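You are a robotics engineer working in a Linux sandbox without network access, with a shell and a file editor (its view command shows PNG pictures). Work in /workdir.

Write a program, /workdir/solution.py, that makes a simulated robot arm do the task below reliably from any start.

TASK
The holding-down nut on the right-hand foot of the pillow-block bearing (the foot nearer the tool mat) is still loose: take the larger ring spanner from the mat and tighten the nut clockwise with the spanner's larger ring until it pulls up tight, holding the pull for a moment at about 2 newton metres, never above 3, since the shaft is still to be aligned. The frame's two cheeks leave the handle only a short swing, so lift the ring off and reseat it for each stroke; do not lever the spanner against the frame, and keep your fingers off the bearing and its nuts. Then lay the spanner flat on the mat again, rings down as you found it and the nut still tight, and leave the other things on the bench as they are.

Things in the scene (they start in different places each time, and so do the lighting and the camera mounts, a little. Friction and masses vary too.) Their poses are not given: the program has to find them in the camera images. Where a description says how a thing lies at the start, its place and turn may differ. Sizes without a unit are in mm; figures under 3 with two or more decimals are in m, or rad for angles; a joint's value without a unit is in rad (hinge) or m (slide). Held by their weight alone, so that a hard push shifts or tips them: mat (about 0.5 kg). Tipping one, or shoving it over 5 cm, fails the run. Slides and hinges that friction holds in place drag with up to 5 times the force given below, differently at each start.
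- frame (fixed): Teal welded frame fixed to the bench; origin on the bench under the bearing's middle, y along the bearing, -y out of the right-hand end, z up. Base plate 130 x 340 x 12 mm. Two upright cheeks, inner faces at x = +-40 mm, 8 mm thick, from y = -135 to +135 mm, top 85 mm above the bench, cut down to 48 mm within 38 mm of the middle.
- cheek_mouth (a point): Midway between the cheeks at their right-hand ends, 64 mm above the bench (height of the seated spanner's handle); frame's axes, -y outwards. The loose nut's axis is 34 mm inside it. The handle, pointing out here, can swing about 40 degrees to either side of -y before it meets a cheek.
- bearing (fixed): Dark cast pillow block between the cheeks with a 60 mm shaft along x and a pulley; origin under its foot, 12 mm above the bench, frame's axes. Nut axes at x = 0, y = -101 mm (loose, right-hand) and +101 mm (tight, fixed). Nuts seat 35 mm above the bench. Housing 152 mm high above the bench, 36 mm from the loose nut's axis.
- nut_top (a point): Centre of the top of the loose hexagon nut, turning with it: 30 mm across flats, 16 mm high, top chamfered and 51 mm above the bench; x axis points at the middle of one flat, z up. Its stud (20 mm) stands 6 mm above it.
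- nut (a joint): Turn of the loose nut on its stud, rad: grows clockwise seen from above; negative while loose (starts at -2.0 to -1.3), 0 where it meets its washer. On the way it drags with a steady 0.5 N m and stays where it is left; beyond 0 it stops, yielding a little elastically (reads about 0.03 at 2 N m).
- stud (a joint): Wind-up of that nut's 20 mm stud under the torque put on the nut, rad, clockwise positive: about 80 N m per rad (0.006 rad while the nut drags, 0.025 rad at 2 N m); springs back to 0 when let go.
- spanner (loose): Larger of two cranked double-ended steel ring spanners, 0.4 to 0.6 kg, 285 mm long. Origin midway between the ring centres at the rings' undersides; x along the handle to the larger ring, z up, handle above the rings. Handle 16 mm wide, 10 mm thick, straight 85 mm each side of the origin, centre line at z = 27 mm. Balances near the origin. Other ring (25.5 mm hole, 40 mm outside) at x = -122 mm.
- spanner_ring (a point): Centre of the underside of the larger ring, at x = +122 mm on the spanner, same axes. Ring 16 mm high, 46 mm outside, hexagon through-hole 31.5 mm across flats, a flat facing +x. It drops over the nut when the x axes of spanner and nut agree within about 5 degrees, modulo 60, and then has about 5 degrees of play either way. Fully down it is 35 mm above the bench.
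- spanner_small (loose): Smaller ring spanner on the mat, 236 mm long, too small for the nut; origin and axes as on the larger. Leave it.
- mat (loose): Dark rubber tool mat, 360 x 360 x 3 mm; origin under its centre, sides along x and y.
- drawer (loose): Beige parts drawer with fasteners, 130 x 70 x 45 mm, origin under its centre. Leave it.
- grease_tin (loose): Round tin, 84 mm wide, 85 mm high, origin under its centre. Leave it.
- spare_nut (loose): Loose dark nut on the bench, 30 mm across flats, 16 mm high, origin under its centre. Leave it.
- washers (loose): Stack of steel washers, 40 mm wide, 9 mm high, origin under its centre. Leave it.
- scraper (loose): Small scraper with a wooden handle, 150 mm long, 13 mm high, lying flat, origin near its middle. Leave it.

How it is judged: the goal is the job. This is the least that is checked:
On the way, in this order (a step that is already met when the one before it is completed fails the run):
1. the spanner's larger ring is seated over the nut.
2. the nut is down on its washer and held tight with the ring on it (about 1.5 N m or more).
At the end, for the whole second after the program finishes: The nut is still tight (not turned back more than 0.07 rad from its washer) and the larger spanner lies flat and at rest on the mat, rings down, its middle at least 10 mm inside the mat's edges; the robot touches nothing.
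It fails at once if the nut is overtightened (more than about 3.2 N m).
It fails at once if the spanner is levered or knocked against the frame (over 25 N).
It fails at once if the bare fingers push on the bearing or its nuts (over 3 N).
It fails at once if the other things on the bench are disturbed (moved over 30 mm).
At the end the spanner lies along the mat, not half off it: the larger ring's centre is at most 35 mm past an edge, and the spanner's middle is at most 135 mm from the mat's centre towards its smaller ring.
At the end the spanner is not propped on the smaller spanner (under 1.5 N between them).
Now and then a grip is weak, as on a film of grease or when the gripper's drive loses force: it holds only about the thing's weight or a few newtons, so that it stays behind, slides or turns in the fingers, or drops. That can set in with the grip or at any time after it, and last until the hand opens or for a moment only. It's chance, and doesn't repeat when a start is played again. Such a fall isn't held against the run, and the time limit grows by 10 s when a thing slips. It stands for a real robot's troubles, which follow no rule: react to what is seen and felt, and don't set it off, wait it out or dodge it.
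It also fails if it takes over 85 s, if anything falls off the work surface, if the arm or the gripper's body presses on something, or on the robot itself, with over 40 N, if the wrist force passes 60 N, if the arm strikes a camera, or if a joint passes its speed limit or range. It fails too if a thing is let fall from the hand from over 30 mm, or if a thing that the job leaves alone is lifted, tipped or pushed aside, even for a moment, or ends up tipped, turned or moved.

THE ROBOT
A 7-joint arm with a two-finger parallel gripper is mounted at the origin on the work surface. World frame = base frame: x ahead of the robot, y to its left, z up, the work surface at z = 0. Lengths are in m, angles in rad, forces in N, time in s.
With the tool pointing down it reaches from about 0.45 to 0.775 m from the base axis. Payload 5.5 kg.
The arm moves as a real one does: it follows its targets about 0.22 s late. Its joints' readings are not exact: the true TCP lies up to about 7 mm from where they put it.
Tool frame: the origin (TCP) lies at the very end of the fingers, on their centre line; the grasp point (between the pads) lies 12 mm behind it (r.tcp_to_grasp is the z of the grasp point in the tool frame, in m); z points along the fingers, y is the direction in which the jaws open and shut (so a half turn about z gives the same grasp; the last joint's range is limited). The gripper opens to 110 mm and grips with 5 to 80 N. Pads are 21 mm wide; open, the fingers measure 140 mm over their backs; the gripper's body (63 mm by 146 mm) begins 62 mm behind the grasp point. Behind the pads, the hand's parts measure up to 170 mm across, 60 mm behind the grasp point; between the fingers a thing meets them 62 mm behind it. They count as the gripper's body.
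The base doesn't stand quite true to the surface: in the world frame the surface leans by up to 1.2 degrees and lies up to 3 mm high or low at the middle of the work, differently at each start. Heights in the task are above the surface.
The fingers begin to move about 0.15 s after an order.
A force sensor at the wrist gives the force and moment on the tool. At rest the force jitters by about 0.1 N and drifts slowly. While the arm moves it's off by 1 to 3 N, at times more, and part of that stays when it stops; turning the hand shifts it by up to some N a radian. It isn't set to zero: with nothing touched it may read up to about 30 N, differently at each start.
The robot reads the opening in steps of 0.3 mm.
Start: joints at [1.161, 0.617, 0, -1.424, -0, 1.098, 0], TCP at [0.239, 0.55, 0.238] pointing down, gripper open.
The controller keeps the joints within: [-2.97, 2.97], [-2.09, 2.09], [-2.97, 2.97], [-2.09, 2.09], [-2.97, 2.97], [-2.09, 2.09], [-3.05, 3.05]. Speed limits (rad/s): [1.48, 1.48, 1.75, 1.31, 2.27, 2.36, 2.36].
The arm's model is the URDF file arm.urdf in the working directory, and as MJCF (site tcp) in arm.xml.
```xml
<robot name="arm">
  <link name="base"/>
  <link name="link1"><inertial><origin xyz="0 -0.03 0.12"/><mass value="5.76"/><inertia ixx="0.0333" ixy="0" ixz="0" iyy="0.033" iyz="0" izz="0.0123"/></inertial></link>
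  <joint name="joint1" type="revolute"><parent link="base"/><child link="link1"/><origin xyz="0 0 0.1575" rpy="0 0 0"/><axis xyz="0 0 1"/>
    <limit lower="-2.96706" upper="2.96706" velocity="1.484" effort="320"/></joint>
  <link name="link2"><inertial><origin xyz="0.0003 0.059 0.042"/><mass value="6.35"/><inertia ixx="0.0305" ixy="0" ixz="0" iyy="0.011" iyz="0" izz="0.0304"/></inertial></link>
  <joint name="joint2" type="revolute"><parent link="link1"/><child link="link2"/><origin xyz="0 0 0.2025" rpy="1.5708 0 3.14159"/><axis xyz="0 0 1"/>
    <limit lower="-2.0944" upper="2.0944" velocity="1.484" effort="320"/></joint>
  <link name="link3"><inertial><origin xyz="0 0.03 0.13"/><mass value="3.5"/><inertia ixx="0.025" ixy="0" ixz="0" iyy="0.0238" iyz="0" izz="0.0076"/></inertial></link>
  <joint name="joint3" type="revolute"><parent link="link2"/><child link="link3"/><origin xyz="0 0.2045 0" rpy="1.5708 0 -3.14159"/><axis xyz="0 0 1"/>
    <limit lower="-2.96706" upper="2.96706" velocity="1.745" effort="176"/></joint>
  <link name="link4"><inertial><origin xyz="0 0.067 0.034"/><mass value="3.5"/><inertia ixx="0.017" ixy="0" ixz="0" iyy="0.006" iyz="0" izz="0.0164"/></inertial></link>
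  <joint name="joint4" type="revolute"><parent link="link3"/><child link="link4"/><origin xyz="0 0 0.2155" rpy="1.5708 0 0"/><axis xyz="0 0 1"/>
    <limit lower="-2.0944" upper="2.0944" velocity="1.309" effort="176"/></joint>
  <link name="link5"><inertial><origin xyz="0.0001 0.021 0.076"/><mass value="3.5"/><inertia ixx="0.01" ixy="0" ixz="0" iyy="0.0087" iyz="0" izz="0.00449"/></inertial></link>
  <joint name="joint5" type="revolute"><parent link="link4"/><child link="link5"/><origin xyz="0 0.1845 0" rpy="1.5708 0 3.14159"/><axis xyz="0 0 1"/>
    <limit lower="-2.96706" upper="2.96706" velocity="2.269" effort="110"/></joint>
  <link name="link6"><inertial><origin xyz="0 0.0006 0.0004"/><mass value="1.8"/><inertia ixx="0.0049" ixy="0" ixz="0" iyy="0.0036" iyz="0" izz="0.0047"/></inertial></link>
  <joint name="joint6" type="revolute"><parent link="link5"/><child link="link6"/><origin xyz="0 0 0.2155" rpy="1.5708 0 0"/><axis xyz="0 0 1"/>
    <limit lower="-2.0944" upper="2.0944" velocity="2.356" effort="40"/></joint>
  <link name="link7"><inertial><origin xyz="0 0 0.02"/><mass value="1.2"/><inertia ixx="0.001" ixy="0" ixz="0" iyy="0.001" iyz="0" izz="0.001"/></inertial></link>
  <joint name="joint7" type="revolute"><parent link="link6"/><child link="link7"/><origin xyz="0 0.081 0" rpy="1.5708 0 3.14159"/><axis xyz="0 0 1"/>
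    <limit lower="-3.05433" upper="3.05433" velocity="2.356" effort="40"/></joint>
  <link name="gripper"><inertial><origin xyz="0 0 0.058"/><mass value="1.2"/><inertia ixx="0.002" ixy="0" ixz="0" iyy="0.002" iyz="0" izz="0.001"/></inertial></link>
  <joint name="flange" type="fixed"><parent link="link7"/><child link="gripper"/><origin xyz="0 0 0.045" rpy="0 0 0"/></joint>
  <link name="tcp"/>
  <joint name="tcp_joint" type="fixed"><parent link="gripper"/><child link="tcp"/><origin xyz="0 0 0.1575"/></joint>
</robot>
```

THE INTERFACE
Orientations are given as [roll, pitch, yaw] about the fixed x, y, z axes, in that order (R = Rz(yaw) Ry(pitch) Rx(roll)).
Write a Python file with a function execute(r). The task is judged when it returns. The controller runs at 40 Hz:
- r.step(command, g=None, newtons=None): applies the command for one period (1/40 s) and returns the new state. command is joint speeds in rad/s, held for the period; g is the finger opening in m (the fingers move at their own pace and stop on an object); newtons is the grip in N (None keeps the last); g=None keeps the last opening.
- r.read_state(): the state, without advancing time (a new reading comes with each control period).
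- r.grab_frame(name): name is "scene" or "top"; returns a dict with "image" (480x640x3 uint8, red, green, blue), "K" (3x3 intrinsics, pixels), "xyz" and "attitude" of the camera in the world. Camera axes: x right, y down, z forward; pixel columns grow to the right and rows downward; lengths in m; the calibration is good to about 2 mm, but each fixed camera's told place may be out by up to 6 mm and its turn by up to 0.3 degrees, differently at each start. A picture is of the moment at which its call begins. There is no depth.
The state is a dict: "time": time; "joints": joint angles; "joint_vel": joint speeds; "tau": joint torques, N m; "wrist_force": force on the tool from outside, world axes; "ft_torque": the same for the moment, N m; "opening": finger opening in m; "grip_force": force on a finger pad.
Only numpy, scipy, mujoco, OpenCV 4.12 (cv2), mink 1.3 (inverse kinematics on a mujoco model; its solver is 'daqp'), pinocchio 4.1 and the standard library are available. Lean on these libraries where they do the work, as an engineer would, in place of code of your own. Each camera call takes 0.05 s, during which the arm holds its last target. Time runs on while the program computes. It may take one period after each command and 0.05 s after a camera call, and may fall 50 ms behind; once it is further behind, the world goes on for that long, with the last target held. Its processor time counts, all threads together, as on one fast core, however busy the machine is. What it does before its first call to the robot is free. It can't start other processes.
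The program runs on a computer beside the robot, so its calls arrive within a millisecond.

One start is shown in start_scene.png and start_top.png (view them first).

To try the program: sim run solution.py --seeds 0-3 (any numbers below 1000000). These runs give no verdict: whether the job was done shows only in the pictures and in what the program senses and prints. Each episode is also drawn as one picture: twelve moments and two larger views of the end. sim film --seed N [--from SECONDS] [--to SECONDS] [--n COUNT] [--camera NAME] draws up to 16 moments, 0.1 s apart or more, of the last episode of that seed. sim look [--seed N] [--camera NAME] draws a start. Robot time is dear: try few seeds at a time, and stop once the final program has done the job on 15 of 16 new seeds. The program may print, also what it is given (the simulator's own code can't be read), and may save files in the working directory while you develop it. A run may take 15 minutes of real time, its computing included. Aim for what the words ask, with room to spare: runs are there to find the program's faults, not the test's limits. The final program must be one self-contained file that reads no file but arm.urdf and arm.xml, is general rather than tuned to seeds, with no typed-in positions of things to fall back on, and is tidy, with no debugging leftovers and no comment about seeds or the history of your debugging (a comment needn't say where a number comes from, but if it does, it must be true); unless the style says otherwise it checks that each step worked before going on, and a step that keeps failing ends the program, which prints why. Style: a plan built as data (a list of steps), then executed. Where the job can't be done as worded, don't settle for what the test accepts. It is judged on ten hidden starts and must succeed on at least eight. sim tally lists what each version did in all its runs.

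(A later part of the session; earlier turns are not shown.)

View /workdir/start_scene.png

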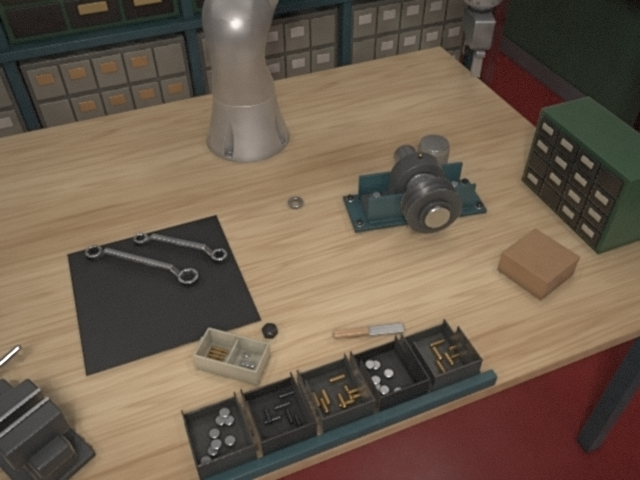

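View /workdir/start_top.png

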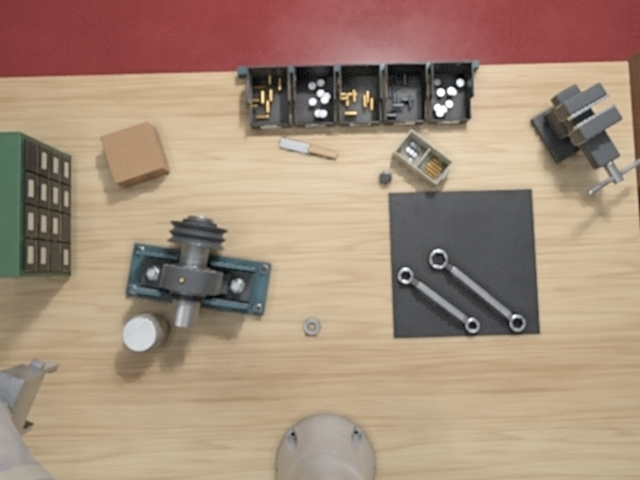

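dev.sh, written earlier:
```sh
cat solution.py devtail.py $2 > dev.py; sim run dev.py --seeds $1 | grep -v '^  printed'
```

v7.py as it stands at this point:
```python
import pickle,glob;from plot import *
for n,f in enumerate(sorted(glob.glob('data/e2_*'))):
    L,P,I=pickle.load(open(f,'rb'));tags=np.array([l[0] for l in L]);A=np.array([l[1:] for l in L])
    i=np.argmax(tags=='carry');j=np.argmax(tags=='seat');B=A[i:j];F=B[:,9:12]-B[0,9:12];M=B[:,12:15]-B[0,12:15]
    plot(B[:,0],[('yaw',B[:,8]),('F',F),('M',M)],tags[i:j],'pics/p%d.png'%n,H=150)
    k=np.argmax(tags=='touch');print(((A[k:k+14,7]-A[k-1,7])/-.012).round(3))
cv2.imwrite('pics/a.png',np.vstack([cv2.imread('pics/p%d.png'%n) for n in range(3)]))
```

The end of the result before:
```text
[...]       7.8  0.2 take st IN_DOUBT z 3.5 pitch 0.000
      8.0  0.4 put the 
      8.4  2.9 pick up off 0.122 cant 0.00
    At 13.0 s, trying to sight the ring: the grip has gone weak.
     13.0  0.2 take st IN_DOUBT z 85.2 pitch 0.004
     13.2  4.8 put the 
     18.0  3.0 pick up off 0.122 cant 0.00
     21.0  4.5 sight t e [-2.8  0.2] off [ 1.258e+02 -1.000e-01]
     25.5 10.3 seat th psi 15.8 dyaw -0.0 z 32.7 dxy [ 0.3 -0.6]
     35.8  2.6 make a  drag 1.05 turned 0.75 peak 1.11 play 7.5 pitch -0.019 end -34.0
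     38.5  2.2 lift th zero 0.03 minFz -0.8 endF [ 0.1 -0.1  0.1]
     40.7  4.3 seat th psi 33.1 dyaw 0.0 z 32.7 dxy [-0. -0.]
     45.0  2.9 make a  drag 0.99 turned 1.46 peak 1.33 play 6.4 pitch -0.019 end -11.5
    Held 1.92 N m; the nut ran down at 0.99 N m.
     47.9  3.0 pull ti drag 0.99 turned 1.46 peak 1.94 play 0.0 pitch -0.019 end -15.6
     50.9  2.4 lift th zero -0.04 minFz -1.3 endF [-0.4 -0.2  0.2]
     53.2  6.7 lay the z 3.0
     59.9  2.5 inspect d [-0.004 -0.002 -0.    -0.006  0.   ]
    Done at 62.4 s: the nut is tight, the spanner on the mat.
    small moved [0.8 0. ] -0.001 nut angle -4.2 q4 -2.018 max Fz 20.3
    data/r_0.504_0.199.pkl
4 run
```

```bash
cd /workdir; cat > t_cam.py <<'E'
def trials(job):
    arm=job.arm;ease_off(arm);y0=arm.target[3];c=arm.target[:3].copy()
    for side in (None,8,6,4,None,6,10):
        arm.move(arm.but(c+.003*UP,yaw=y0));sink(job,job.seated[2]);hold_down(job)
        T=[];Y=[];t0=arm.time
        while arm.time-t0<3.6 and y0-arm.at[3]<.32:
            tq=arm.torque();left=heading(arm.at[3]+np.pi/2)
            if side is not None and tq>.6: arm.target[:3]+=DT*left*np.clip(.0007*(arm.load()[:3]@left+side*tq/2),-.003,.003)
            turn_ring(job,-.25 if y0-arm.target[3]<.14 else np.clip(.1*(tq-2),-.08,.08));T.append(arm.torque(1));Y.append(y0-arm.at[3])
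        T=np.array(T);drop=(np.maximum.accumulate(T)-T)
        print('side',side,'end %.2f std %.3f rot %.3f maxdrop %.2f'%(T[-20:].mean(),T[-20:].std(),Y[-1],drop.max()),(arm.load(8)[:3]@attitude(arm.at[3])).round(1),arm.moment(8).round(2),'Mz',arm.load()[5].round(2),arm.opening)
        arm.move(arm.but(c,yaw=y0),turn=.5)
    job.done=lambda:True
PLAN[7]=Step('pull x',trials,(Spanner.ON_NUT,),lambda j:j.on_washer);_wrapstep(PLAN[7])
E
sh dev.sh 10,11 t_cam.py | grep -e side -e seed -e At
```

```text
seed 10: ran (94.78 s, 0.63 s of it while the program computed)
    At 16.3 s, trying to seat the ring: the spanner gives way in the fingers.
    side None end 1.98 std 0.009 rot 0.222 maxdrop 0.46 [ -0.4 -11.7   3.8] [ 0.04 -0.04  1.99] Mz 0.78 0.015345000000000001
    side 8 end 2.02 std 0.017 rot 0.241 maxdrop 0.40 [-0.8 -8.1  3.9] [0.03 0.   2.01] Mz 1.16 0.015345000000000001
    side 6 end 1.90 std 0.016 rot 0.253 maxdrop 0.43 [-0.7 -6.   3.6] [-0.02 -0.08  1.91] Mz 1.29 0.015345000000000001
    side 4 end 1.93 std 0.017 rot 0.259 maxdrop 0.37 [-1.1 -4.2  3.7] [-0.01 -0.07  1.95] Mz 1.52 0.015345000000000001
    side None end 1.94 std 0.021 rot 0.248 maxdrop 0.25 [ -0.5 -11.2   4.3] [0.06 0.03 1.95] Mz 0.78 0.015345000000000001
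    side 6 end 1.92 std 0.013 rot 0.255 maxdrop 0.37 [-0.7 -6.   3.9] [-0.   -0.01  1.93] Mz 1.3 0.015345000000000001
    side 10 end 2.00 std 0.025 rot 0.229 maxdrop 0.37 [ -0.3 -10.1   3.7] [ 0.03 -0.03  2.02] Mz 0.96 0.015345000000000001
seed 11: ran (78.07 s, 0.57 s of it while the program computed)
    side None end 1.93 std 0.015 rot 0.238 maxdrop 0.36 [ -0.5 -11.1   3.9] [0.07 0.01 1.94] Mz 0.58 0.015345000000000001
    side 8 end 2.01 std 0.008 rot 0.226 maxdrop 0.30 [ 0.3 -8.1  3.7] [0.04 0.01 2.01] Mz 1.02 0.015345000000000001
    side 6 end 1.95 std 0.013 rot 0.252 maxdrop 0.31 [-0.6 -6.1  3.6] [0.03 0.01 1.96] Mz 1.22 0.015345000000000001
    side 4 end 2.00 std 0.010 rot 0.233 maxdrop 0.21 [-0.2 -4.2  3.7] [0.03 0.13 2.01] Mz 1.5 0.015345000000000001
    side None end 1.96 std 0.023 rot 0.244 maxdrop 0.25 [ -0.4 -11.3   4.1] [0.06 0.04 1.97] Mz 0.59 0.015345000000000001
    side 6 end 1.96 std 0.020 rot 0.229 maxdrop 0.22 [-0.5 -5.8  3.8] [0.03 0.04 1.96] Mz 1.25 0.015345000000000001
    side 10 end 2.01 std 0.009 rot 0.221 maxdrop 0.11 [ -0.9 -10.1   3.9] [0.04 0.02 2.01] Mz 0.77 0.015345000000000001
seed 10 drawn, picture: /workdir/pics/film_61_10.png
seed 11 drawn, picture: /workdir/pics/film_61_11.png
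```

```bash
cd /workdir; sim run solution.py --seeds 200-207 | grep -v -e '^  printed' | sed 's/(forces.*limit)//'
```

```text
seed 200: ran (50.72 s, 0.57 s of it while the program computed)
  peaks : {'wrist_N': 10.48, 'joint_speed': 0.72}
    Held 2.03 N m; the nut ran down at 0.92 N m.
    Done at 49.2 s: the nut is tight, the spanner on the mat.
seed 201: ran (50.93 s, 0.61 s of it while the program computed)
  peaks : {'wrist_N': 14.76, 'joint_speed': 0.76}
    Held 1.98 N m; the nut ran down at 1.00 N m.
    Done at 49.5 s: the nut is tight, the spanner on the mat.
seed 202: ran (60.56 s, 0.61 s of it while the program computed)
  peaks : {'wrist_N': 9.96, 'joint_speed': 0.73}
    Held 1.99 N m; the nut ran down at 1.01 N m.
    Done at 59.1 s: the nut is tight, the spanner on the mat.
seed 203: ran (51.26 s, 0.61 s of it while the program computed)
  peaks : {'wrist_N': 13.21, 'joint_speed': 0.76}
    Held 2.00 N m; the nut ran down at 1.07 N m.
    Done at 49.9 s: the nut is tight, the spanner on the mat.
seed 204: ran (51.8 s, 0.5 s of it while the program computed)
  peaks : {'wrist_N': 11.91, 'joint_speed': 0.76}
    Held 1.99 N m; the nut ran down at 0.99 N m.
    Done at 50.3 s: the nut is tight, the spanner on the mat.
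seed 205: ran (50.14 s, 0.59 s of it while the program computed)
  peaks : {'wrist_N': 15.03, 'joint_speed': 0.76}
    Held 2.02 N m; the nut ran down at 1.00 N m.
    Done at 48.7 s: the nut is tight, the spanner on the mat.
seed 206: ran (62.35 s, 0.72 s of it while the program computed)
  peaks : {'wrist_N': 13.7, 'joint_speed': 0.76}
    At 8.0 s, trying to pick up the spanner: the grip has gone weak.
    Held 2.01 N m; the nut ran down at 1.12 N m.
    Done at 60.9 s: the nut is tight, the spanner on the mat.
seed 207: ran (54.38 s, 0.92 s of it while the program computed)
  peaks : {'wrist_N': 13.17, 'joint_speed': 0.77}
    Held 1.99 N m; the nut ran down at 1.04 N m.
    Done at 53.0 s: the nut is tight, the spanner on the mat.
seed 200 drawn, picture: /workdir/pics/film_69_200.png
seed 201 drawn, picture: /workdir/pics/film_69_201.png
seed 202 drawn, picture: /workdir/pics/film_69_202.png
seed 203 drawn, picture: /workdir/pics/film_69_203.png
seed 204 drawn, picture: /workdir/pics/film_69_204.png
seed 205 drawn, picture: /workdir/pics/film_69_205.png
seed 206 drawn, picture: /workdir/pics/film_69_206.png
seed 207 drawn, picture: /workdir/pics/film_69_207.png
8 run
```

```bash
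cd /workdir; sim run solution.py --seeds 208-215 | grep -v -e '^  printed' -e drawn | sed 's/(forces.*limit)//'; python3 - <<'E'
import cv2,glob,numpy as np
T=[]
for s in range(200,216):
    im=cv2.imread(sorted(glob.glob('pics/film_*_%d.png'%s))[-1])
    a=cv2.resize(im[0:225,0:300][55:190,10:290],(448,216));b=cv2.resize(im[675:,600:][110:380,20:580],(448,216))
    cv2.putText(a,str(s),(5,20),0,.7,(0,255,255),2);T.append(np.hstack([a,b]))
cv2.imwrite('pics/a.png',np.vstack([np.hstack(T[i:i+2]) for i in range(0,16,2)]))
E
```

View /workdir/pics/a.png

```text
seed 208: ran (51.14 s, 0.59 s of it while the program computed)
  peaks : {'wrist_N': 10.49, 'joint_speed': 0.74}
    Held 2.02 N m; the nut ran down at 1.05 N m.
    Done at 49.7 s: the nut is tight, the spanner on the mat.
seed 209: ran (52.33 s, 0.56 s of it while the program computed)
  peaks : {'wrist_N': 9.93, 'joint_speed': 0.73}
    Held 1.99 N m; the nut ran down at 1.01 N m.
    Done at 50.9 s: the nut is tight, the spanner on the mat.
seed 210: ran (75.72 s, 0.57 s of it while the program computed)
  peaks : {'wrist_N': 24.61, 'joint_speed': 0.73}
    At 34.4 s, trying to make a stroke: the ring has come off the nut.
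    At 38.0 s, trying to regrip on the nut: the grip has gone weak.
    Held 2.01 N m; the nut ran down at 0.68 N m.
    Done at 74.2 s: the nut is tight, the spanner on the mat.
seed 211: ran (77.63 s, 0.53 s of it while the program computed)
  peaks : {'wrist_N': 18.58, 'joint_speed': 0.77}
    At 24.6 s, trying to seat the ring: the spanner gives way in the fingers.
    Held 2.01 N m; the nut ran down at 0.72 N m.
    Done at 76.2 s: the nut is tight, the spanner on the mat.
seed 212: ran (52.39 s, 0.47 s of it while the program computed)
  peaks : {'wrist_N': 10.21, 'joint_speed': 0.73}
    Held 1.97 N m; the nut ran down at 1.02 N m.
    Done at 50.9 s: the nut is tight, the spanner on the mat.
seed 213: ran (52.4 s, 0.57 s of it while the program computed)
  peaks : {'wrist_N': 13.78, 'joint_speed': 0.77}
    Held 2.00 N m; the nut ran down at 1.01 N m.
    Done at 50.9 s: the nut is tight, the spanner on the mat.
seed 214: ran (79.1 s, 0.47 s of it while the program computed)
  peaks : {'wrist_N': 12.56, 'joint_speed': 0.77}
    At 9.1 s, trying to sight the ring: the grip has gone weak.
    At 19.8 s, trying to sight the ring: the grip has gone weak.
    Held 2.02 N m; the nut ran down at 0.93 N m.
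    Done at 77.7 s: the nut is tight, the spanner on the mat.
seed 215: ran (65.53 s, 0.56 s of it while the program computed)
  peaks : {'wrist_N': 17.15, 'joint_speed': 0.77}
    Held 2.00 N m; the nut ran down at 1.05 N m.
    Done at 64.1 s: the nut is tight, the spanner on the mat.
8 run
```

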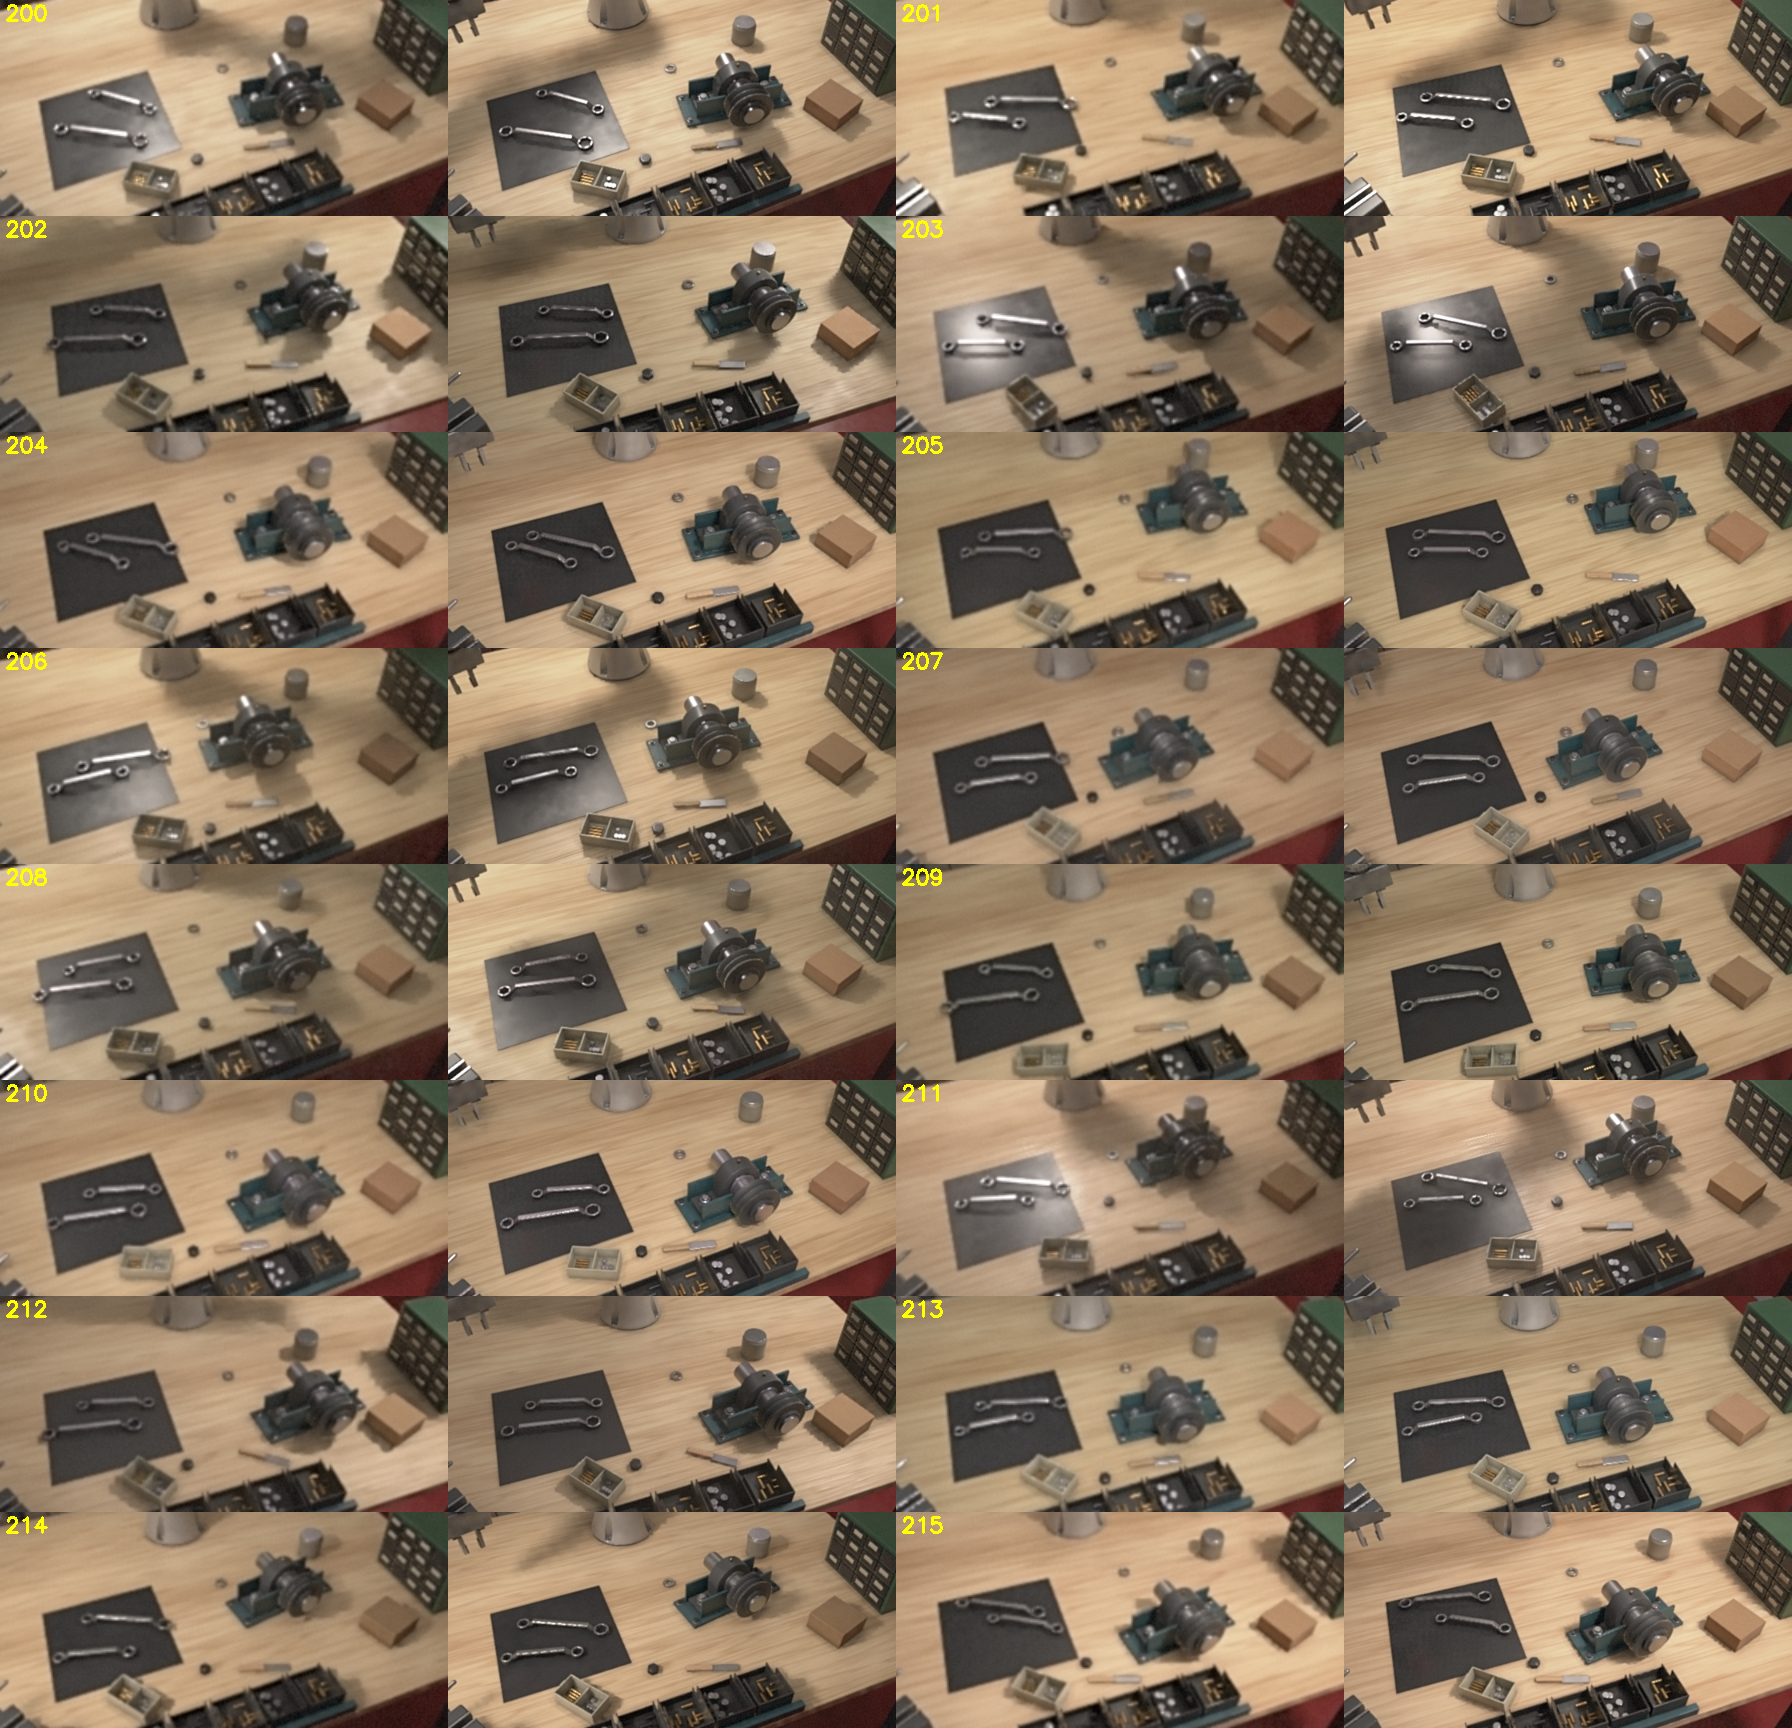

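```bash
cd /workdir; sim film --seed 210 --from 30 --to 45 --n 16; sim tally solution.py | tail -30; grep -n -i -e seed -e debug -e 'open(' solution.py; python3 -m pyflakes solution.py 2>&1 | head; wc -l solution.py
```

```text
picture: /workdir/pics/part_2_210.png
versions 1-6: 19 runs
version 7, dev.py: 4 runs, on seeds 0-3; peak wrist force 33 N, highest fall 0 mm, largest shift of a thing to be left alone 0 mm
version 8, dev.py: 4 runs, on seeds 0-3; peak wrist force 13 N, highest fall 62 mm, largest shift of a thing to be left alone 0 mm
version 9, dev.py: 2 runs, on seeds 0,3; peak wrist force 60 N, highest fall 0 mm, largest shift of a thing to be left alone 0 mm
version 10, dev.py: 2 runs, on seeds 1,3; peak wrist force 15 N, highest fall 0 mm, largest shift of a thing to be left alone 0 mm
version 11, dev.py: 3 runs, on seeds 0-1,3; peak wrist force 11 N, highest fall 4 mm, largest shift of a thing to be left alone 0 mm
version 12, dev.py: 8 runs, on seeds 10-17; peak wrist force 17 N, highest fall 5 mm, largest shift of a thing to be left alone 0 mm
version 13, dev.py: 3 runs, on seeds 0,11,17; peak wrist force 15 N, highest fall 0 mm, largest shift of a thing to be left alone 0 mm
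version 14, solution.py: 8 runs, on seeds 100-107; peak wrist force 30 N, highest fall 0 mm, largest shift of a thing to be left alone 0 mm
version 15, dev.py: 2 runs, on seeds 102,107; peak wrist force 5 N, highest fall 0 mm, largest shift of a thing to be left alone 0 mm
version 16, dev.py: 4 runs, on seeds 10-11,102,107; peak wrist force 14 N, highest fall 0 mm, largest shift of a thing to be left alone 0 mm
version 17, dev.py: 2 runs, on seeds 10-11; peak wrist force 12 N, highest fall 0 mm, largest shift of a thing to be left alone 0 mm
version 18, solution.py as it stands: 16 runs, on seeds 200-215; peak wrist force 25 N, highest fall 5 mm, largest shift of a thing to be left alone 0 mm
1069 solution.py
```

View /workdir/pics/part_2_210.png

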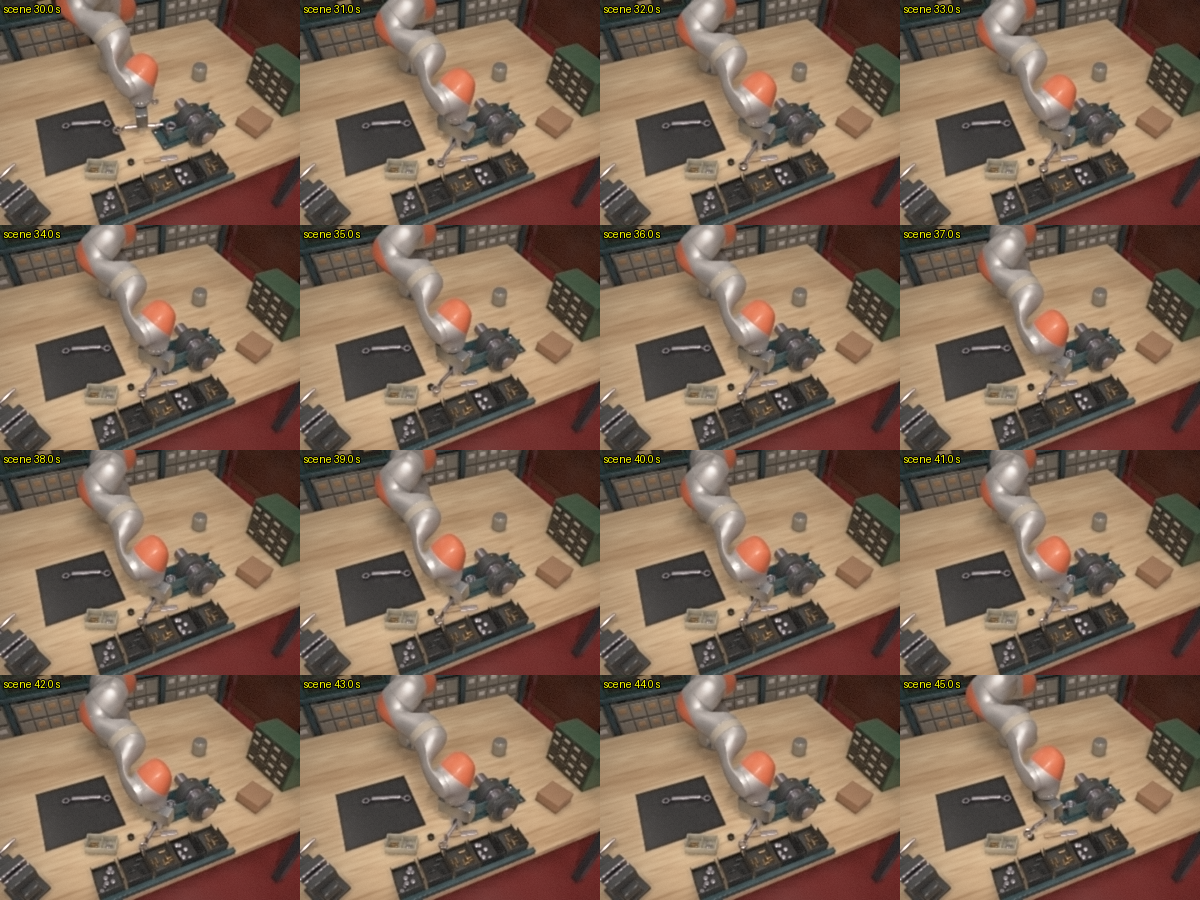

